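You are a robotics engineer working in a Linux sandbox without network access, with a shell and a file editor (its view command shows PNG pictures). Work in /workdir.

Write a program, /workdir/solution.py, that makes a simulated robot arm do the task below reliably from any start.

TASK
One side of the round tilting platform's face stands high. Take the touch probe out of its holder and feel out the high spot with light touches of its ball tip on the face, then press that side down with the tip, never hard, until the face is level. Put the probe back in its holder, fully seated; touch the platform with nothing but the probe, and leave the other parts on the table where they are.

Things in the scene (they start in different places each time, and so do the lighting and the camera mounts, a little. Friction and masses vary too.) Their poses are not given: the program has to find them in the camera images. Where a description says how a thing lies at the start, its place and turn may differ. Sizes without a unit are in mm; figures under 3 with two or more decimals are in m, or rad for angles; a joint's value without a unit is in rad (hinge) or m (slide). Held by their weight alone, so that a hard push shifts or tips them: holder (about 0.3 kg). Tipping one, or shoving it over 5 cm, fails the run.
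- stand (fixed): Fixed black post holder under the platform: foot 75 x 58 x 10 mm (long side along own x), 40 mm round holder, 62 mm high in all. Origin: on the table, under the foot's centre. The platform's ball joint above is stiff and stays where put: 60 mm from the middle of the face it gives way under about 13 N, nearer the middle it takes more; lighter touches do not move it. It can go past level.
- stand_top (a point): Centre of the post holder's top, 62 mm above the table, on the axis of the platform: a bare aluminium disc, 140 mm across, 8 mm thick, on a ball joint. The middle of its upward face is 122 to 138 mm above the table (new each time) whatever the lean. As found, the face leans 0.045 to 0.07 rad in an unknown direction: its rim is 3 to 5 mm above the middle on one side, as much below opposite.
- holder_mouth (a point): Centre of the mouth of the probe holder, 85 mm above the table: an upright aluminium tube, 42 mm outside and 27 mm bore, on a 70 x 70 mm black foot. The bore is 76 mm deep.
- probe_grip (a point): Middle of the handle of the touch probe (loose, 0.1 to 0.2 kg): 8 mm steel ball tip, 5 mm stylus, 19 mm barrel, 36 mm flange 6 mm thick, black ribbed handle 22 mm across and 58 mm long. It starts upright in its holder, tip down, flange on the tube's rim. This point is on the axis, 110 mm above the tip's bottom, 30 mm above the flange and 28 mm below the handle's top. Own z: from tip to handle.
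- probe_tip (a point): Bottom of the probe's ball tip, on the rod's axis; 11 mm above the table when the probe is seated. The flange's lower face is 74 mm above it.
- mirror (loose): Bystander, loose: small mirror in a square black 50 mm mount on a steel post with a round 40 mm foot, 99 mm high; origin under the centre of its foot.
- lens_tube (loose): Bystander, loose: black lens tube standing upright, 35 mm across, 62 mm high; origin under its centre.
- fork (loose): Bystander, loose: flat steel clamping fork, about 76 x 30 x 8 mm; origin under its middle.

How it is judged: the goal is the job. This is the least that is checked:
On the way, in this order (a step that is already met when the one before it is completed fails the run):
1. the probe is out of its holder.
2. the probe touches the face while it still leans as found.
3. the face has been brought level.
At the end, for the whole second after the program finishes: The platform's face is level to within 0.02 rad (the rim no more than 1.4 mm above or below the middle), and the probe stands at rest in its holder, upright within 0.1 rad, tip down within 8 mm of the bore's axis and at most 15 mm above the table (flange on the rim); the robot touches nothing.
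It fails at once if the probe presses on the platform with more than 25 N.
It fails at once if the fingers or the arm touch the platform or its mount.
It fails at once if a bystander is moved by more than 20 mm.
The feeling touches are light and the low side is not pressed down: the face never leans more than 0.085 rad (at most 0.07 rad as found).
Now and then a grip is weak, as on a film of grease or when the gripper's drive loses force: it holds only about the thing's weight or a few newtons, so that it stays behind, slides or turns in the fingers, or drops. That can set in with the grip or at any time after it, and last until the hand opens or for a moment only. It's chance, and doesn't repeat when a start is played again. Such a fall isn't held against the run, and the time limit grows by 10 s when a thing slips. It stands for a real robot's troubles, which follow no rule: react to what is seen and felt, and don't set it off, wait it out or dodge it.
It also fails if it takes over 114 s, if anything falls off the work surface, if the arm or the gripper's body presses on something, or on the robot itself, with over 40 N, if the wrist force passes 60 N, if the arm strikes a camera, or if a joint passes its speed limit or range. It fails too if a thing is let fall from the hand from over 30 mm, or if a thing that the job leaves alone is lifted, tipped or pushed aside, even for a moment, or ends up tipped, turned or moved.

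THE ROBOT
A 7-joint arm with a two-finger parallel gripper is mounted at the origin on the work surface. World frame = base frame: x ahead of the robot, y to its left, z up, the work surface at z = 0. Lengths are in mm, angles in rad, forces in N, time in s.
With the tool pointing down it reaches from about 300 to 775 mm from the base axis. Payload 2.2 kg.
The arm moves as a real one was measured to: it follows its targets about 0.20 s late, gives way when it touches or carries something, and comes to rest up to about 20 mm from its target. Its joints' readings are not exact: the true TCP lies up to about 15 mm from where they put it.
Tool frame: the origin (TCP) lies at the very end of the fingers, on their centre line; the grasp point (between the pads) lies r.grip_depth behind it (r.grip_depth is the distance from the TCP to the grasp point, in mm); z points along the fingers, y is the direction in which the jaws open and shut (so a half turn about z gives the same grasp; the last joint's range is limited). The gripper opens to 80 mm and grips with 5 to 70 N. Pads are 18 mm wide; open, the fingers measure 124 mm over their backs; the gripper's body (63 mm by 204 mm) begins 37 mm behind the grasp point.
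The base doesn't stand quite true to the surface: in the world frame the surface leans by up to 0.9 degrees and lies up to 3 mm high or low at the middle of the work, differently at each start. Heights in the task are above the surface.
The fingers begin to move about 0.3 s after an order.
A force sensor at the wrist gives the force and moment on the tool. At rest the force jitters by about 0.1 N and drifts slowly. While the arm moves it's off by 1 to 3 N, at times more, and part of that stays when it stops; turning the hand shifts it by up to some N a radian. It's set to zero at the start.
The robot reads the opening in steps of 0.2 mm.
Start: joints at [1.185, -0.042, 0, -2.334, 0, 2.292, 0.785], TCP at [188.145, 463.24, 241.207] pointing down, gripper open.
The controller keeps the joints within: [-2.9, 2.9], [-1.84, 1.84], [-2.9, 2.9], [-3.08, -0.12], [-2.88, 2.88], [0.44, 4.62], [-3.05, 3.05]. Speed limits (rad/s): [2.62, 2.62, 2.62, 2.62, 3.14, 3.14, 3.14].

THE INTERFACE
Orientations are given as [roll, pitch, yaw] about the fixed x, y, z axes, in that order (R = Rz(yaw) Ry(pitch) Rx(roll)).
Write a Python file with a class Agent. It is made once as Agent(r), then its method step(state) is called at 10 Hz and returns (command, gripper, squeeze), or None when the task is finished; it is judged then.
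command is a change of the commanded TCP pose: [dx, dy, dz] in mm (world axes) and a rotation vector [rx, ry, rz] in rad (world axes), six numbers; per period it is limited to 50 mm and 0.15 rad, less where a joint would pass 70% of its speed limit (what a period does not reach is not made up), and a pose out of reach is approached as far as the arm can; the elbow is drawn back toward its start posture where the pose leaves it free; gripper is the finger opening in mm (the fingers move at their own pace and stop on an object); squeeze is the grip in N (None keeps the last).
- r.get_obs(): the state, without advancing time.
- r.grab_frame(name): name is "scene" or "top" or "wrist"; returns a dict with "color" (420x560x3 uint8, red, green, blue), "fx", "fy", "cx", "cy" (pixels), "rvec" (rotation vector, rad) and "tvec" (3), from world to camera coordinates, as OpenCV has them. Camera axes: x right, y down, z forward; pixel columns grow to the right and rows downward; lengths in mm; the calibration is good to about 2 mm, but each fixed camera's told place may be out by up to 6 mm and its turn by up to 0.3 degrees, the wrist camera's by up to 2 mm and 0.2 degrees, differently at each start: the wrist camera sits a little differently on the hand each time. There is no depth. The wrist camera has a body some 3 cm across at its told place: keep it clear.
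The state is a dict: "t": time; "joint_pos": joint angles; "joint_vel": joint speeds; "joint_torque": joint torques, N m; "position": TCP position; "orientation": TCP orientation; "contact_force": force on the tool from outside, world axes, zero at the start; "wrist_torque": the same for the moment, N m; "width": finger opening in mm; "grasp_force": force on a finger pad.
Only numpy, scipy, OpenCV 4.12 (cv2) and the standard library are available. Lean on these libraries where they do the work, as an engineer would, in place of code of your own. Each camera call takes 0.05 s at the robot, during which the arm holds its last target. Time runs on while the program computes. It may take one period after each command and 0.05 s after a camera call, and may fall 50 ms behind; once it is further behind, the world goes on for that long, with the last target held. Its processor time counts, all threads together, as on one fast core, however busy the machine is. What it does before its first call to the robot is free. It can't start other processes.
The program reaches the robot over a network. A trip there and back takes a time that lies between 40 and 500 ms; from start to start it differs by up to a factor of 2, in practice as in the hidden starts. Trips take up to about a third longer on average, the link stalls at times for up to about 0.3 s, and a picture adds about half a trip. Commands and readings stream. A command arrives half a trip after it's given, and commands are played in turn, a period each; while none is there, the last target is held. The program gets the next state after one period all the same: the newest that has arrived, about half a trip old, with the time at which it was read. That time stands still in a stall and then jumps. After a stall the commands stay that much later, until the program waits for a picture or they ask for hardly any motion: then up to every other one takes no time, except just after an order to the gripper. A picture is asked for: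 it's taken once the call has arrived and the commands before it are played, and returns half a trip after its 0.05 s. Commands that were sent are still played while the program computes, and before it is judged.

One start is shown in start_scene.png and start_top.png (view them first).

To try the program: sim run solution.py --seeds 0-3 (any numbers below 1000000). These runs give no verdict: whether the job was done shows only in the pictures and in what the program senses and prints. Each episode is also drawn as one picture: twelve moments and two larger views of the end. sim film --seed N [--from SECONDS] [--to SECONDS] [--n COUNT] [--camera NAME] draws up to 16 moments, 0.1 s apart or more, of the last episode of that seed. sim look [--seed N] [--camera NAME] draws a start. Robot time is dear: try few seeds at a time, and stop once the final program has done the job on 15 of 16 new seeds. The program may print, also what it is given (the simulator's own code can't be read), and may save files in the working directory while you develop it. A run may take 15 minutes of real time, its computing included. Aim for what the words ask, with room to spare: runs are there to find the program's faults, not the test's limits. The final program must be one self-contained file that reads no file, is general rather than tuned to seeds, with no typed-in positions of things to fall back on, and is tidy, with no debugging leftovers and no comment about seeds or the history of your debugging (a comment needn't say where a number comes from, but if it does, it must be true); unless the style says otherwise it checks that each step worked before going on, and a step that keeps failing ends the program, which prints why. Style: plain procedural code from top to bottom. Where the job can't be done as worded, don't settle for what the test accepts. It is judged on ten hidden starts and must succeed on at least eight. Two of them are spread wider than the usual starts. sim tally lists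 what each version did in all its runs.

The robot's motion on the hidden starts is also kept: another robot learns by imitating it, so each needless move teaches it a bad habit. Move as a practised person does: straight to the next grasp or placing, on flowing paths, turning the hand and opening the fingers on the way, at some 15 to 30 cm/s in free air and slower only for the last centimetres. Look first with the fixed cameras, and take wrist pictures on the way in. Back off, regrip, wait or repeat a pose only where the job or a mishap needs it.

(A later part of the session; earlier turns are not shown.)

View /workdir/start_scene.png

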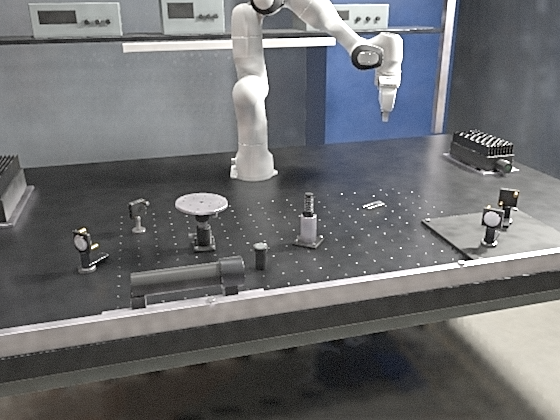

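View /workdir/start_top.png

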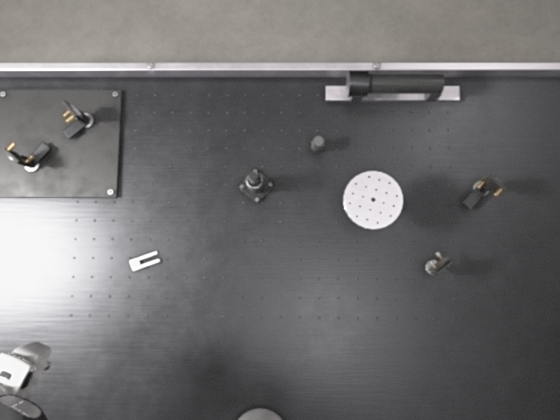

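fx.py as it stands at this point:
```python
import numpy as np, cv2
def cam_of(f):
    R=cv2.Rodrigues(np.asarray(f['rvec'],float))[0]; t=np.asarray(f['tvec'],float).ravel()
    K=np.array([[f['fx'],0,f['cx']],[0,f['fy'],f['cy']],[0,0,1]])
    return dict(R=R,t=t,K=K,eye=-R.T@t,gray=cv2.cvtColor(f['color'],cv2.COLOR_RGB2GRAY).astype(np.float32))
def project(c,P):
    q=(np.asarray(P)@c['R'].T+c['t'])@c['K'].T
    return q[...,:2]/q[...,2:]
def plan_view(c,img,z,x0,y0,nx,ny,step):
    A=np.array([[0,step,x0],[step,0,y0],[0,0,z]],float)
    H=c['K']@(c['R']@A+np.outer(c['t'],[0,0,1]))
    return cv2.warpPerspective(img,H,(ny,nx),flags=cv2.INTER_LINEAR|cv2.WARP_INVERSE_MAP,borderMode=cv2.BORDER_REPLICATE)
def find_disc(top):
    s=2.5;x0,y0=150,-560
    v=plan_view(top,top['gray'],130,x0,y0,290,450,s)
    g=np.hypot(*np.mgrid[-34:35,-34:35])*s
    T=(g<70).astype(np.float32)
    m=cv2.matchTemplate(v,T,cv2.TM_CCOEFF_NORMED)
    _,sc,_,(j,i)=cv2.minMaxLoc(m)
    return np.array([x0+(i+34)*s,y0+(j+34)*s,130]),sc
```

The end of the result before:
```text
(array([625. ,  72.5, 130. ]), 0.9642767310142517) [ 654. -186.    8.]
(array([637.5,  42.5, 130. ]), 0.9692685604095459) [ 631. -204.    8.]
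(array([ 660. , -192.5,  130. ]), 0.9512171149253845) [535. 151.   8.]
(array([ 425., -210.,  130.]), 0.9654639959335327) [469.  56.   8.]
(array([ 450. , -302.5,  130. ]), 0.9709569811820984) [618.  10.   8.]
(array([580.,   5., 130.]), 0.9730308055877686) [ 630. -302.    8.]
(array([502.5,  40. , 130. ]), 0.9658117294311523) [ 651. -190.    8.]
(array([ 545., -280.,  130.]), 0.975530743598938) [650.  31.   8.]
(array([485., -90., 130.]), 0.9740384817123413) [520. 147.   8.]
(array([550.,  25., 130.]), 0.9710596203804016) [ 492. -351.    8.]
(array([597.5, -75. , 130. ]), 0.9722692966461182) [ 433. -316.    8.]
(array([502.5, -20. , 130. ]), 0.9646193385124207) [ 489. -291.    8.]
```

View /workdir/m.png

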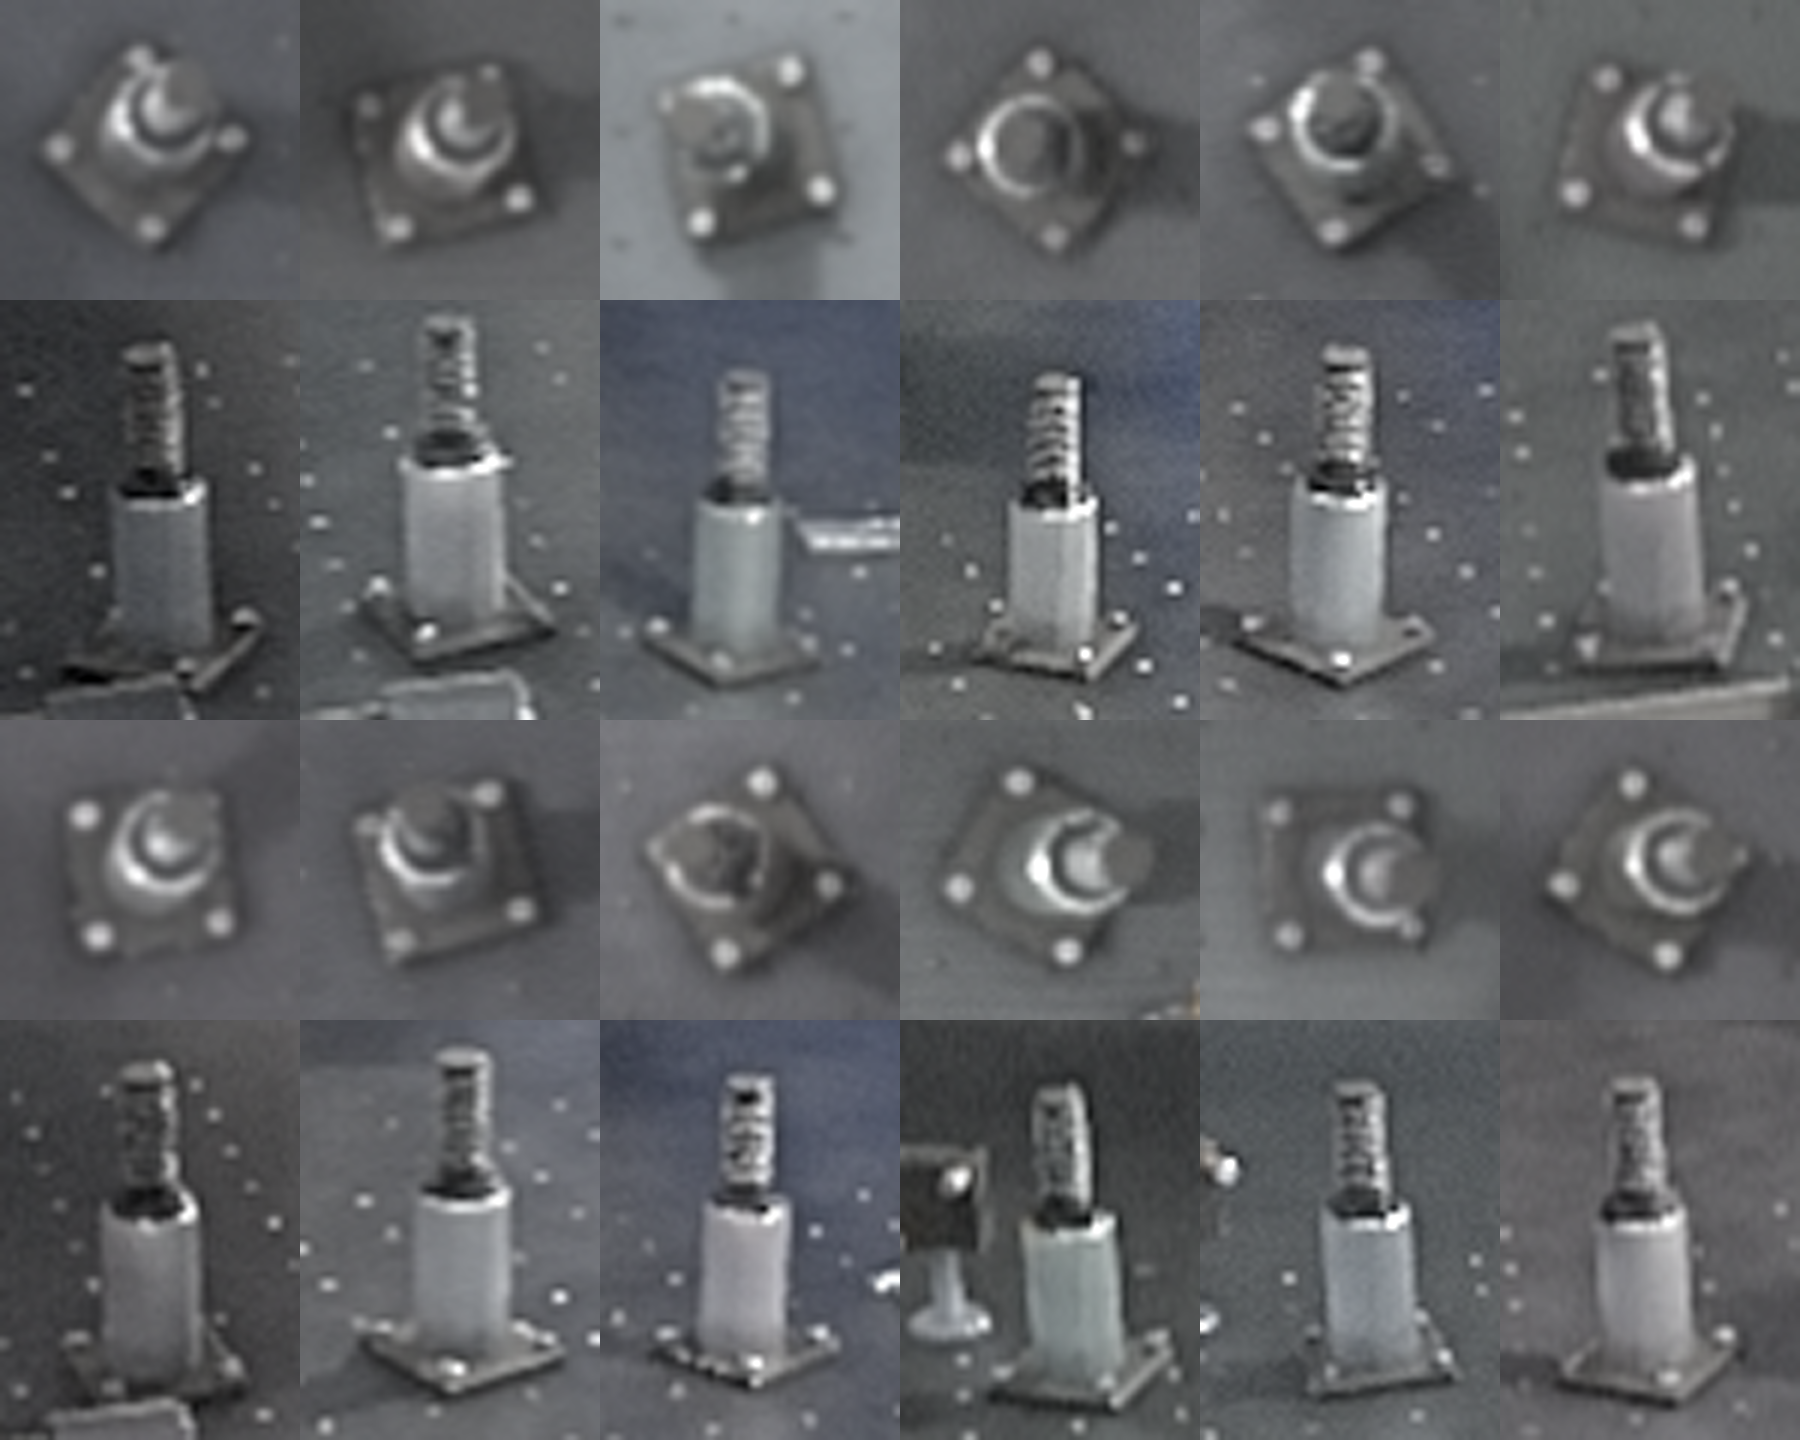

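```bash
cd /workdir; cat >> fx.py <<'E'
def shifted(v,di,dj):
    return cv2.warpAffine(v,np.float32([[1,0,-dj],[0,1,-di]]),v.shape[::-1],borderMode=cv2.BORDER_REPLICATE)
def find_holder(top,scene,disc,dbg=False):
    s=2.5;x0,y0,nx,ny=250,-520,220,380
    g=np.log(top['gray']+10)
    bright=np.clip(cv2.morphologyEx(g,cv2.MORPH_TOPHAT,cv2.getStructuringElement(cv2.MORPH_ELLIPSE,(7,7))),0,0.35)
    v=plan_view(top,bright,12,x0,y0,nx,ny,s)
    screws=np.zeros_like(v)
    for a in np.radians(np.arange(0,90,5)):
        four=[shifted(v,38/s*np.cos(a+k*np.pi/2),38/s*np.sin(a+k*np.pi/2)) for k in range(4)]
        lo1,hi1,lo2,hi2=np.minimum(four[0],four[1]),np.maximum(four[0],four[1]),np.minimum(four[2],four[3]),np.maximum(four[2],four[3])
        screws=np.maximum(screws,np.minimum(np.maximum(lo1,lo2),np.minimum(hi1,hi2)))
    v=plan_view(top,bright,85,x0,y0,nx,ny,s)
    rad=np.hypot(*np.mgrid[-14:15,-14:15])*s
    ring=lambda r:(lambda k:k/k.sum())(np.exp(-((rad-r)/1.5)**2).astype(np.float32))
    rim=cv2.filter2D(v,-1,ring(19.5)-.5*ring(14)-.5*ring(26))
    X,Y=np.meshgrid(x0+s*np.arange(nx),y0+s*np.arange(ny),indexing='ij')
    P=np.stack([X,Y,0*X],-1)[::2,::2]
    side=np.cross([0,0,1],P-scene['eye']);side/=np.linalg.norm(side,axis=-1,keepdims=True)
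    g=cv2.GaussianBlur(np.log(scene['gray']+10),(0,0),0.8)
    def at(u,z):
        return cv2.remap(g,project(scene,P+u*side+[0,0,z]).astype(np.float32),None,cv2.INTER_LINEAR,borderMode=cv2.BORDER_REPLICATE)
    zs=(20,35,50,65)
    left=np.median([at(-14,z)-at(-28,z) for z in zs],0);right=np.median([at(14,z)-at(28,z) for z in zs],0)
    fl=(at(-6,68)+at(6,68)-at(-6,85)-at(6,85))/2
    tube=np.minimum(np.minimum(left,right),fl)
    tube=cv2.resize(cv2.dilate(tube,np.ones((9,5),np.uint8)),(ny,nx))
    score=np.clip(screws,0,.25)/.25+np.clip(rim,0,.12)/.12+np.clip(tube,0,.3)/.3
    score[np.hypot(X-disc[0],Y-disc[1])<100]=0
    score=cv2.GaussianBlur(score,(0,0),0.7)
    i,j=np.unravel_index(score.argmax(),score.shape)
    if dbg:
        far=np.hypot(X-X[i,j],Y-Y[i,j])>40
        k=np.unravel_index((score*far).argmax(),score.shape)
        print('  ',np.round([score[i,j],screws[i,j],rim[i,j],tube[i,j]],2),'next',np.round([score[k],screws[k],rim[k],tube[k]],2),X[k],Y[k])
    return np.array([X[i,j],Y[i,j],85.]),score[i,j]
E
python3 - <<'E'
import pickle,glob,cv2,numpy as np,time
from fx import *
for f in sorted(glob.glob('data/cap*')):
    d=pickle.load(open(f,'rb'));t=time.process_time()
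    top=cam_of(d['top']);sc=cam_of(d['scene'])
    print(find_holder(top,sc,find_disc(top)[0],True),time.process_time()-t)
E
```

```text
   [2.81 0.35 0.14 0.39] next [1.29 0.04 0.02 0.36] 620.0 -165.0
(array([ 655., -185.,   85.]), np.float32(2.8109984)) 0.3176952639999999
   [2.82 0.35 0.14 0.34] next [1.34 0.03 0.03 0.35] 570.0 -182.5
(array([ 627.5, -200. ,   85. ]), np.float32(2.8234568)) 0.22540827200000002
   [2.88 0.33 0.16 0.41] next [1.3  0.03 0.03 0.38] 575.0 137.5
(array([537.5, 152.5,  85. ]), np.float32(2.8837705)) 0.25550754900000006
   [2.93 0.35 0.21 0.46] next [1.29 0.03 0.02 0.41] 507.5 57.5
(array([467.5,  55. ,  85. ]), np.float32(2.9297316)) 0.24597569299999988
   [2.67 0.34 0.2  0.22] next [1.12 0.05 0.02 0.23] 580.0 15.0
(array([620. ,   7.5,  85. ]), np.float32(2.6687715)) 0.209281799
   [2.57 0.34 0.17 0.2 ] next [0.98 0.04 0.02 0.21] 590.0 -307.5
(array([ 630., -300.,   85.]), np.float32(2.5715985)) 0.20326072699999975
   [2.9  0.35 0.17 0.43] next [1.45 0.04 0.04 0.42] 612.5 -195.0
(array([ 652.5, -190. ,   85. ]), np.float32(2.9032695)) 0.22580686399999994
   [2.48 0.35 0.13 0.21] next [1.21 0.05 0.03 0.24] 617.5 57.5
(array([650. ,  32.5,  85. ]), np.float32(2.4784975)) 0.2033554759999996
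   [2.9  0.35 0.17 0.45] next [1.41 0.03 0.04 0.44] 485.0 165.0
(array([522.5, 150. ,  85. ]), np.float32(2.904674)) 0.2503730580000001
   [2.91 0.34 0.18 0.45] next [1.32 0.04 0.02 0.45] 535.0 -337.5
(array([ 495., -345.,   85.]), np.float32(2.909851)) 0.2278044939999999
   [2.8  0.33 0.15 0.43] next [1.41 0.04 0.04 0.4 ] 395.0 -317.5
(array([ 435., -315.,   85.]), np.float32(2.8035288)) 0.24977208900000036
   [2.83 0.35 0.2  0.27] next [1.11 0.03 0.03 0.24] 452.5 -305.0
(array([ 490., -290.,   85.]), np.float32(2.8269212)) 0.18690983400000016
```

```bash
cd /workdir; cat fx.py > ex1.py; cat >> ex1.py <<'E'
import pickle,time
from scipy.spatial.transform import Rotation as Rot
class Agent:
    def __init__(s,r): s.r=r; s.g=s.run(); s.log=[]; s.fr=[]; s.cmd=None
    def step(s,st):
        s.st=st
        if s.cmd is None: s.cmd=st['position'].copy(); s.yaw=st['orientation'][2]
        c=next(s.g,None); s.log.append((st,s.cmd.copy()))
        if c is None: pickle.dump((s.log,s.fr),open('/workdir/data/ex1_%d.pkl'%time.time_ns(),'wb'))
        return c
    def move(s,p,T,yaw=None):
        a=s.cmd.copy();y0=s.yaw;yaw=y0 if yaw is None else yaw;n=int(T*10)
        for k in range(1,n+1):
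            u=k/n;u=u*u*(3-2*u);q=a+(p-a)*u;y=y0+(yaw-y0)*u
            d=np.r_[q-s.cmd,0,0,y-s.yaw];s.cmd=q;s.yaw=y
            yield d,60,None
    def wait(s,n):
        for _ in range(n): yield np.zeros(6),60,None
    def pic(s,n='wrist'):
        f=s.r.grab_frame(n);s.fr.append((n,f,s.r.get_obs()));return f
    def run(s):
        top=cam_of(s.pic('top'));sc=cam_of(s.pic('scene'))
        D=find_disc(top)[0];H=find_holder(top,sc,D)[0];print(D,H);s.fr.append(('DH',D,H))
        yaw=np.arctan2(D[1]+H[1],D[0]+H[0])
        yield from s.move(H+[0,0,145],3.5,yaw); s.pic(); yield from s.wait(5); s.pic()
        yield from s.move(H+[0,0,100],1); yield from s.wait(5); s.pic()
        yield from s.move(D+[0,0,125],2.5); yield from s.wait(8); s.pic(); s.pic('scene')
        for k in range(30):
            s.cmd[2]-=.4; yield np.r_[0,0,-.4,0,0,0],60,None
        yield from s.wait(8)
        for k in range(20):
            s.cmd[2]+=.4; yield np.r_[0,0,.4,0,0,0],60,None
        yield from s.move(D+[60,0,110],1); yield from s.wait(8); s.pic()
        yield from s.move(D+[-30,52,110],1); yield from s.wait(8); s.pic()
        yield from s.move(D+[-30,-52,110],1); yield from s.wait(8); s.pic()
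E
sim run ex1.py --seeds 0-3
cat > plot.py <<'E'
import numpy as np,cv2
def plot(t,rows,fn='p.png',W=1700,h=230):
    ims=[];t=np.array(t)
    for name,Y in rows:
        Y=np.array(Y,float).reshape(len(t),-1);im=np.full((h,W,3),255,np.uint8);lo,hi=np.nanmin(Y),np.nanmax(Y)+1e-6
        X=60+(t-t[0])/(t[-1]-t[0])*(W-70);f=lambda y:h-15-(y-lo)/(hi-lo)*(h-30)
        for s in np.arange(np.ceil(t[0]),t[-1],1 if t[-1]-t[0]<40 else 2):
            x=int(np.interp(s,t,X));cv2.line(im,(x,0),(x,h),(225,)*3);cv2.putText(im,'%d'%s,(x,h-2),0,.35,(0,0,0))
        for y in np.linspace(lo,hi,6): cv2.line(im,(55,int(f(y))),(W,int(f(y))),(225,)*3);cv2.putText(im,'%.3g'%y if abs(y)<10 else '%.1f'%y,(2,int(f(y))),0,.4,(0,0,0))
        for k in range(Y.shape[1]): cv2.polylines(im,[np.c_[X,f(Y[:,k])].astype(np.int32)],False,[(0,0,255),(0,150,0),(255,0,0),(0,0,0),(200,0,200),(0,180,220),(180,180,0)][k],1,cv2.LINE_AA)
        cv2.putText(im,name,(70,14),0,.5,(0,0,0));ims.append(im)
    cv2.imwrite(fn,np.vstack(ims))
E
python3 - <<'E'
import pickle,glob,cv2,numpy as np
from plot import plot
F=sorted(glob.glob('data/ex1*'));rows=[]
for f in F:
    log,fr=pickle.load(open(f,'rb'))
    w=[x[1]['color'][:,:,::-1] for x in fr if x[0]=='wrist']
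    rows.append(np.hstack([w[1],w[2],w[3],w[5]]))
cv2.imwrite('m.png',np.vstack(rows))
t=[s['t'] for s,c in log];P=np.array([s['position'] for s,c in log]);C=np.array([c for s,c in log])
plot(t,[('z',np.c_[P[:,2],C[:,2]]),('err',np.clip(P-C,-15,15)),('F',[s['contact_force'] for s,c in log]),('ori',[[np.sin(s['orientation'][0]),s['orientation'][1]] for s,c in log]),('tq1',[s['joint_torque'][0] for s,c in log])])
print(np.round(np.diff(t),2))
E
```

View /workdir/m.png

View /workdir/p.png

```text
seed 0: ran (26.12 s, 0.09 s of it while the program computed)
  peaks (forces smoothed over 0.04 s; joint_speed as a share of its limit): {'wrist_N': 0.72, 'joint_speed': 0.24}
  printed:
    [637.5  42.5 130. ] [ 627.5 -200.    85. ]
seed 1: ran (25.45 s, 0.09 s of it while the program computed)
  peaks (forces smoothed over 0.04 s; joint_speed as a share of its limit): {'wrist_N': 0.73, 'joint_speed': 0.28}
  printed:
    [ 660.  -192.5  130. ] [537.5 152.5  85. ]
seed 2: ran (26.81 s, 0.08 s of it while the program computed)
  peaks (forces smoothed over 0.04 s; joint_speed as a share of its limit): {'wrist_N': 0.74, 'joint_speed': 0.26}
  printed:
    [625.   72.5 130. ] [ 657.5 -185.    85. ]
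seed 3: ran (26.86 s, 0.12 s of it while the program computed)
  peaks (forces smoothed over 0.04 s; joint_speed as a share of its limit): {'wrist_N': 0.65, 'joint_speed': 0.18}
  printed:
    [ 425. -210.  130.] [467.5  55.   85. ]
seed 0 drawn, picture: /workdir/pics/film_16_0.png
seed 1 drawn, picture: /workdir/pics/film_16_1.png
seed 2 drawn, picture: /workdir/pics/film_16_2.png
seed 3 drawn, picture: /workdir/pics/film_16_3.png
4 run
[1.02 0.11 0.09 0.05 0.16 0.1  0.11 0.08 0.08 0.12 0.11 0.07 0.09 0.13
 0.11 0.1  0.11 0.1  0.1  0.1  0.1  0.1  0.07 0.13 0.06 0.12 0.1  0.12
 0.09 0.11 0.1  0.1  0.1  0.1  0.11 0.71 0.1  0.08 0.09 0.08 0.66 0.1
 0.06 0.11 0.14 0.09 0.11 0.1  0.08 0.11 0.08 0.12 0.1  0.11 0.09 0.67
 0.12 0.1  0.1  0.1  0.1  0.1  0.1  0.05 0.14 0.07 0.12 0.11 0.1  0.07
 0.08 0.13 0.12 0.07 0.07 0.16 0.1  0.06 0.07 0.17 0.1  0.09 0.11 0.03
 0.13 0.12 0.11 0.1  1.13 0.12 0.09 0.09 0.09 0.13 0.1  0.1  0.09 0.1
 0.1  0.11 0.09 0.11 0.1  0.09 0.11 0.08 0.1  0.08 0.12 0.11 0.11 0.1
 0.07 0.05 0.17 0.09 0.07 0.11 0.12 0.11 0.06 0.07 0.09 0.11 0.17 0.1
 0.1  0.03 0.18 0.09 0.05 0.05 0.19 0.07 0.12 0.09 0.09 0.13 0.11 0.07
 0.12 0.11 0.09 0.07 0.12 0.11 0.1  0.08 0.12 0.09 0.1  0.09 0.08 0.
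 0.19 0.12 0.11 0.11 0.09 0.09 0.12 0.09 0.1  0.05 0.67 0.08 0.09 0.14
 0.11 0.1  0.1  0.06 0.08 0.09 0.13 0.12 0.12 0.1  0.06 0.13 0.07 0.11
 0.68 0.07 0.12 0.08 0.12 0.1  0.07 0.12 0.11 0.11 0.07 0.11 0.08 0.09
 0.12 0.12 0.12 0.09]
```

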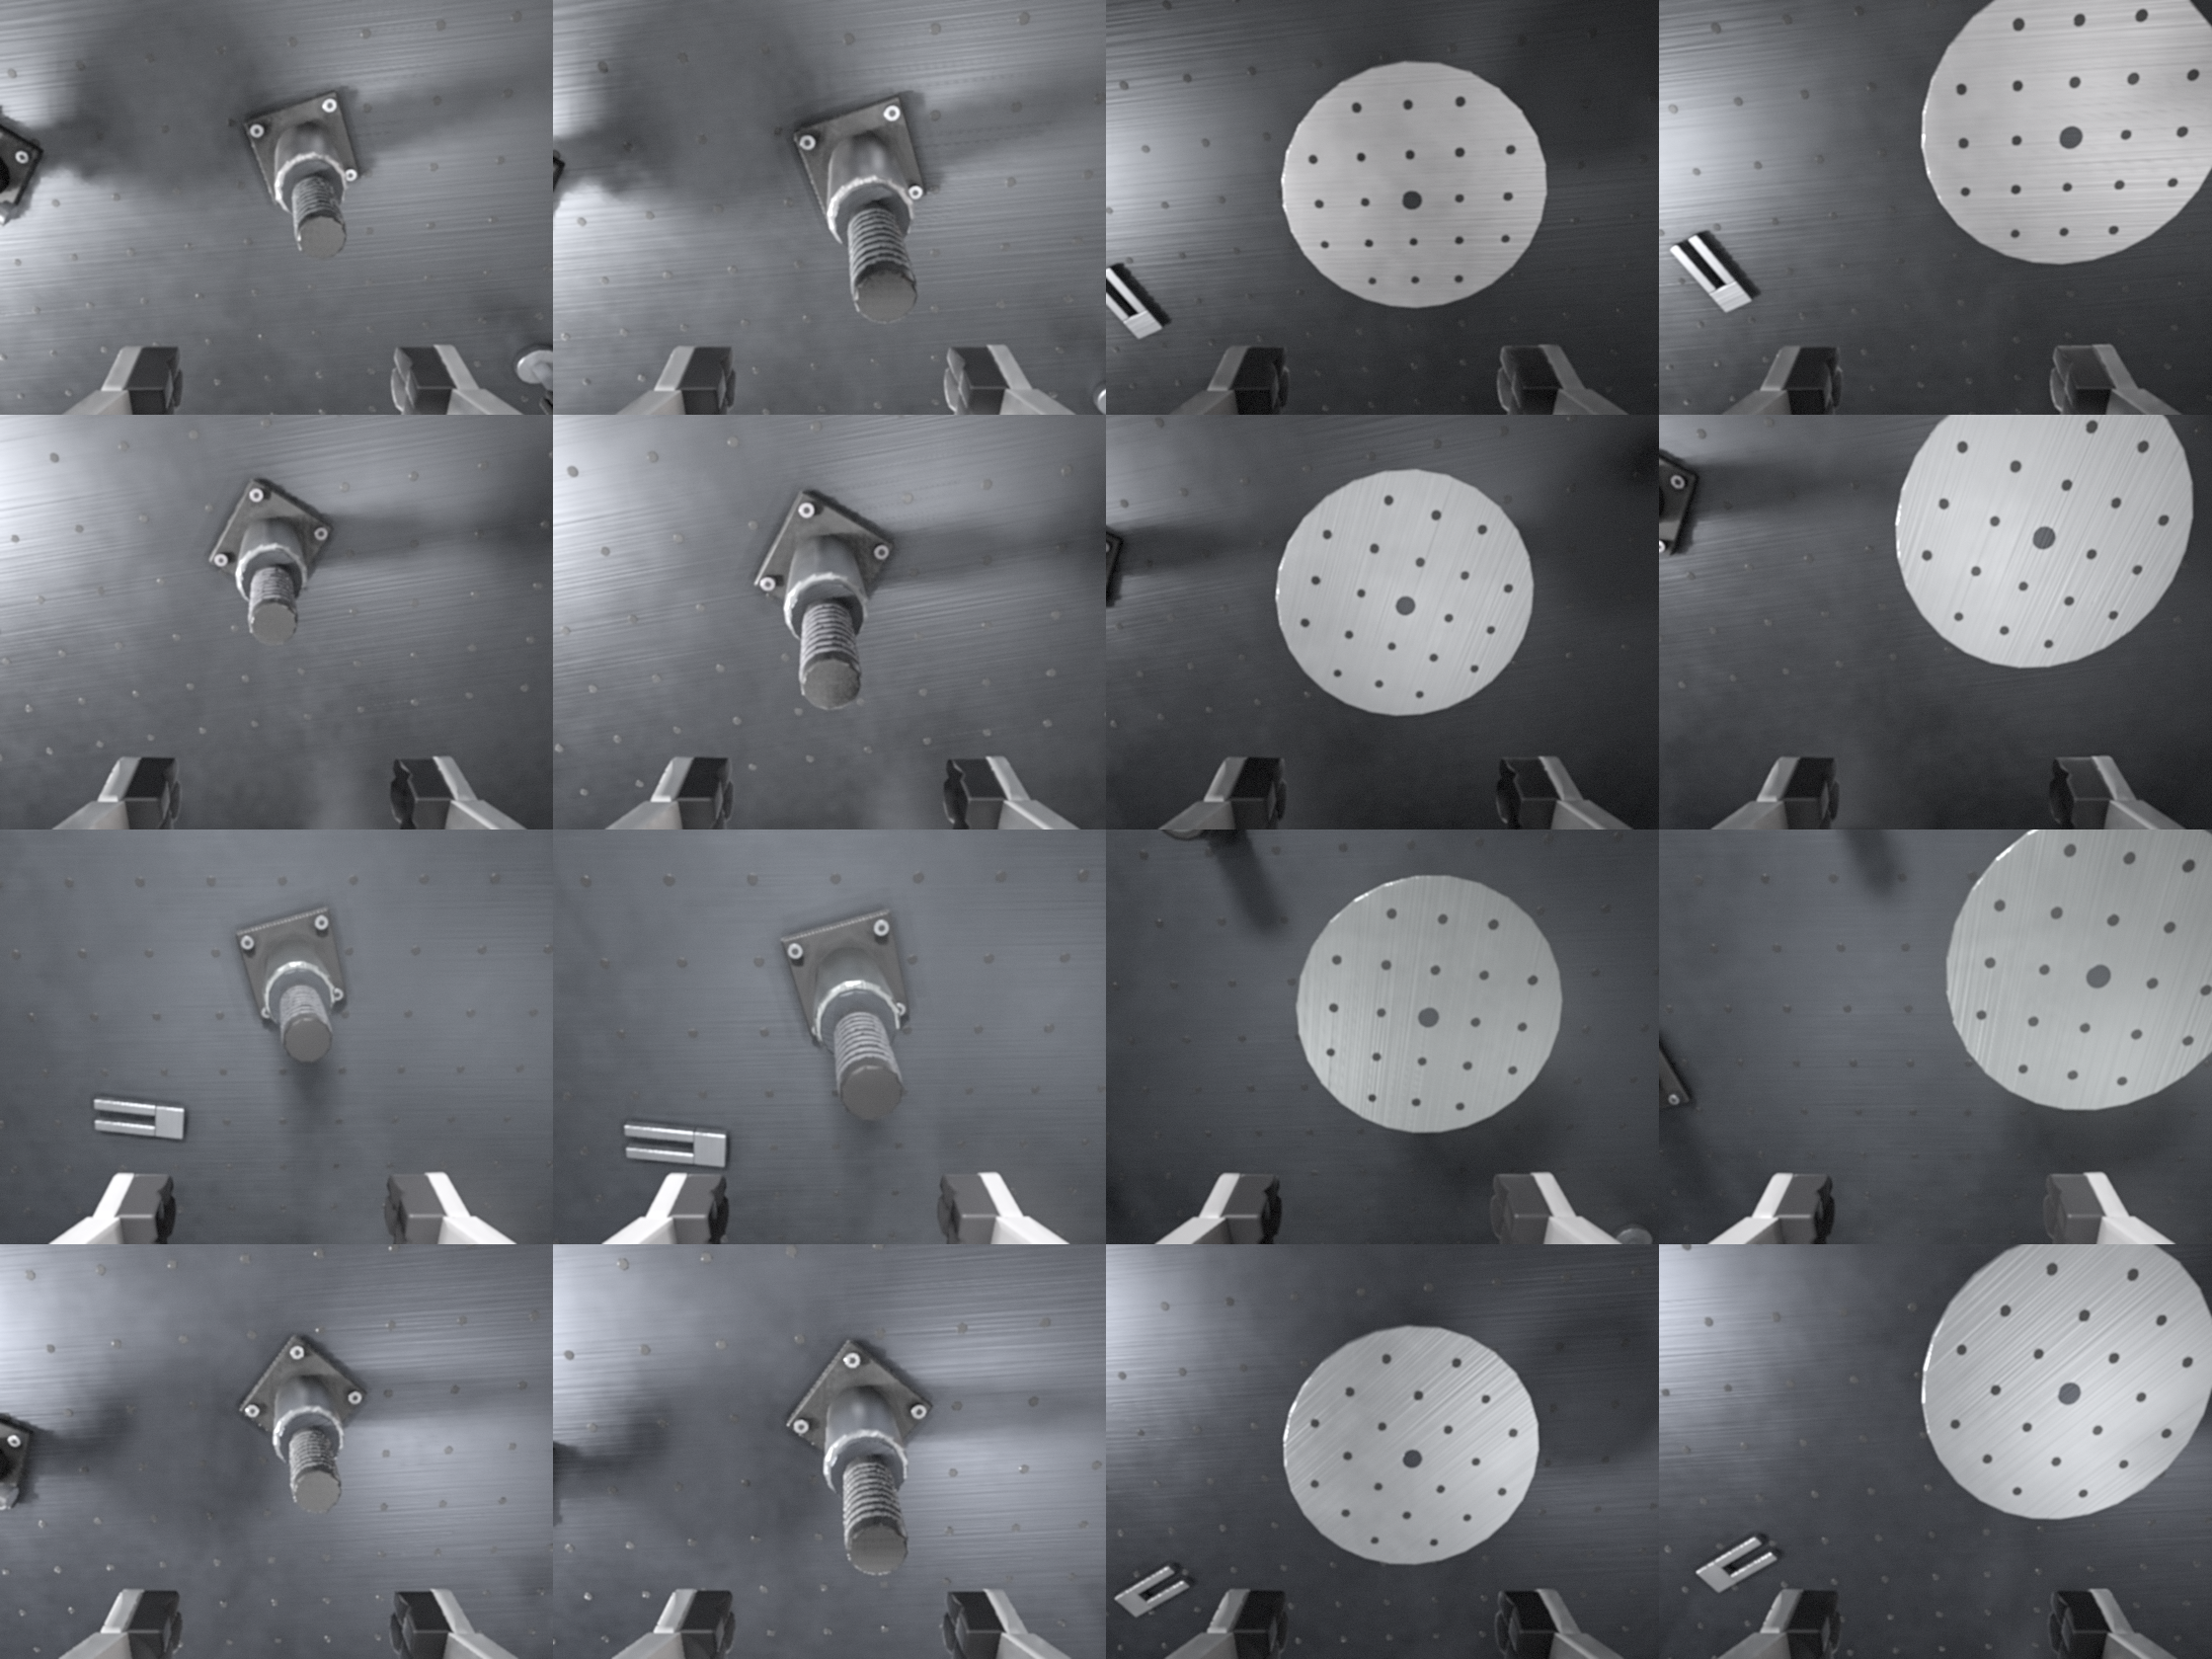

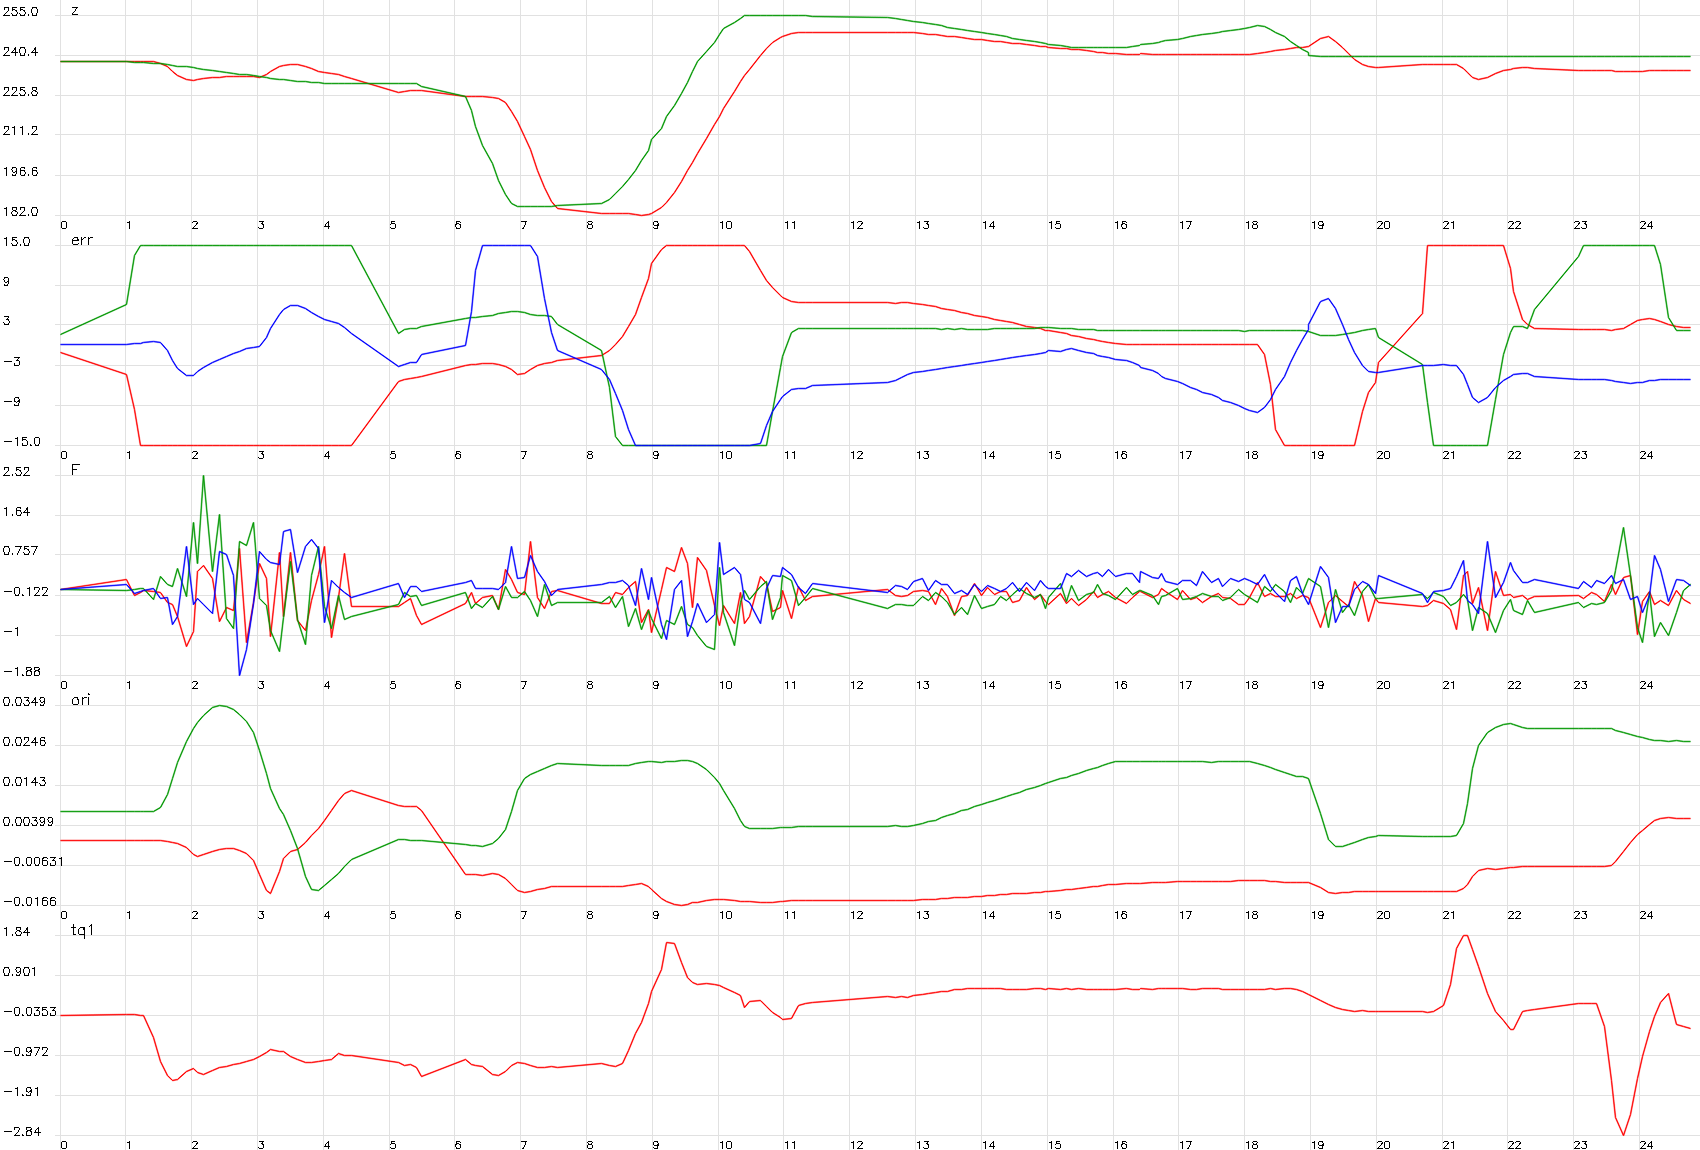

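```bash
cd /workdir; cat > v.py <<'E'
from fx import *
from scipy.optimize import least_squares
from scipy.spatial.transform import Rotation as Rot
def back(c,px,z):
    r=np.c_[px,np.ones(len(px))]@np.linalg.inv(c['K']).T@c['R']
    return c['eye']+r*((z-c['eye'][2])/r[:,2])[:,None]
def peaks(m,size,thr):
    i,j=np.nonzero((m==cv2.dilate(m,np.ones((size,size),np.uint8)))&(m>thr))
    ok=(i>0)&(j>0)&(i<m.shape[0]-1)&(j<m.shape[1]-1);i,j=i[ok],j[ok]
    di=(m[i+1,j]-m[i-1,j])/(2*(2*m[i,j]-m[i+1,j]-m[i-1,j])+1e-9)
    dj=(m[i,j+1]-m[i,j-1])/(2*(2*m[i,j]-m[i,j+1]-m[i,j-1])+1e-9)
    return np.c_[i+di,j+dj],m[i,j]
def fit_grid(c,px,origin,yaw,pitch,tol):
    p=np.r_[0,0,yaw,origin]
    for gate in tol:
        R=Rot.from_euler('zyx',p[2::-1]).as_matrix()
        r=np.c_[px,np.ones(len(px))]@np.linalg.inv(c['K']).T@c['R']
        W=c['eye']+r*(((p[3:]-c['eye'])@R[:,2])/(r@R[:,2]))[:,None]
        L=(W-p[3:])@R;G=np.round(L/pitch)*pitch
        ok=np.linalg.norm(L-G,axis=1)<gate
        f=lambda p:(project(c,G[ok]@Rot.from_euler('zyx',p[2::-1]).as_matrix().T+p[3:])-px[ok]).ravel()
        s=least_squares(f,p,loss='soft_l1',f_scale=.4,x_scale=[.01,.01,.01,1,1,1]);p=s.x
    n=Rot.from_euler('zyx',p[2::-1]).as_matrix()[:,2]
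    rms=np.sqrt(np.mean(s.fun**2));cov=np.linalg.inv(s.jac.T@s.jac)*rms**2
    return dict(o=p[3:],slope=-n[:2]/n[2],n=ok.sum(),rms=rms,sd=np.sqrt(np.diag(cov))[:2],px=px[ok],res=s.fun.reshape(-1,2),yaw=p[2])
def see_disc(c,guess):
    s=.5;x0,y0=guess[0]-100,guess[1]-100
    v=np.log(plan_view(c,c['gray'],guess[2],x0,y0,400,400,s)+10)
    dark=lambda a:cv2.GaussianBlur(v,(0,0),2*a)-cv2.GaussianBlur(v,(0,0),a)
    big=cv2.morphologyEx(cv2.GaussianBlur(v,(0,0),1),cv2.MORPH_BLACKHAT,cv2.getStructuringElement(cv2.MORPH_ELLIPSE,(29,29)))
    big=cv2.GaussianBlur(big,(0,0),6)[140:260,140:260]
    j,i=cv2.minMaxLoc(big)[3];o=np.array([x0+(i+140)*s,y0+(j+140)*s,guess[2]])
    ij,h=peaks(dark(3),15,.06)
    W=np.c_[x0+ij[:,0]*s,y0+ij[:,1]*s,np.full(len(ij),guess[2])]
    d=W-o;r=np.hypot(d[:,0],d[:,1]);px=project(c,W)
    ok=(r>15)&(r<64)&(px>8).all(1)&(px<[552,412]).all(1)
    near=ok&(r<30);yaw=np.angle(np.sum((d[near,0]+1j*d[near,1])**4))/4
    return fit_grid(c,px[ok],o,yaw,25,(6,2,1))
def see_table(c,z,pitch=50,dbg=None):
    s=1.;mid=back(c,np.array([[280,200.]]),z)[0];x0,y0=mid[0]-300,mid[1]-300
    g=np.log(c['gray']+10)
    v=plan_view(c,g,z,x0,y0,600,600,s)
    m=np.zeros_like(g);m[5:-5,5:-5]=1
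    valid=plan_view(c,m,z,x0,y0,600,600,s)
    b=cv2.GaussianBlur(v,(0,0),1.0)-cv2.GaussianBlur(v,(0,0),5)
    return v,b*valid
E
python3 - <<'E'
import pickle,glob
from v import *
np.set_printoptions(precision=4,suppress=True)
rows=[]
for f in sorted(glob.glob('data/ex1*')):
    log,fr=pickle.load(open(f,'rb'));D,H=fr[2][1:];print(D)
    w=[x for x in fr if x[0]=='wrist']
    for x in w[3:]:
        c=cam_of(x[1]);d=see_disc(c,D);print(' ',d['o'],d['slope'],d['n'],round(d['rms'],2),d['sd'])
    rows.append(np.hstack([np.clip(128+see_table(cam_of(w[k][1]),0)[1]*800,0,255) for k in (1,3,5)]))
cv2.imwrite('m.png',np.vstack(rows[:3]))
E
```

View /workdir/m.png

```text
[637.5  42.5 130. ]
  [640.2139  32.0605 132.745 ] [ 0.0184 -0.0449] 20 0.04 [0.0005 0.0005]
  [640.0023  32.1991 132.1215] [ 0.0197 -0.0483] 20 0.04 [0.0003 0.0003]
  [640.2274  32.7541 133.4561] [ 0.0193 -0.043 ] 20 0.05 [0.0005 0.0005]
  [640.0669  31.7293 132.8078] [ 0.0188 -0.0471] 20 0.05 [0.0005 0.0005]
[ 425. -210.  130.]
  [ 428.1206 -216.8369  130.927 ] [-0.0233  0.019 ] 20 0.05 [0.0007 0.0007]
  [ 428.0209 -216.9711  130.6284] [-0.0225  0.0163] 20 0.06 [0.0005 0.0005]
  [ 428.3287 -216.3869  131.819 ] [-0.0218  0.0208] 19 0.04 [0.0004 0.0004]
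  [ 427.4136 -217.6096  130.6505] [-0.0269  0.015 ] 20 0.05 [0.0006 0.0006]
[ 660.  -192.5  130. ]
  [ 666.0127 -211.0561  137.8032] [-0.0581 -0.0097] 20 0.04 [0.0005 0.0005]
  [ 665.8199 -210.4524  137.0106] [-0.0607 -0.012 ] 19 0.04 [0.0004 0.0004]
  [ 666.0897 -210.5901  138.313 ] [-0.0569 -0.0088] 18 0.04 [0.0004 0.0004]
  [ 665.6133 -211.3282  136.8707] [-0.0607 -0.0111] 20 0.05 [0.0006 0.0006]
[625.   72.5 130. ]
  [624.0875  62.9945 131.3569] [-0.0136  0.0495] 20 0.05 [0.0006 0.0006]
  [623.8244  63.2756 130.7465] [-0.0122  0.0469] 20 0.05 [0.0004 0.0004]
  [624.0215  63.7962 132.5793] [-0.0103  0.0511] 20 0.07 [0.0006 0.0006]
  [624.0137  62.7296 131.3912] [-0.0127  0.0467] 20 0.05 [0.0006 0.0006]
[ WARN:0@2.911] global loadsave.cpp:1063 imwrite_ Unsupported depth image for selected encoder is fallbacked to CV_8U.
```

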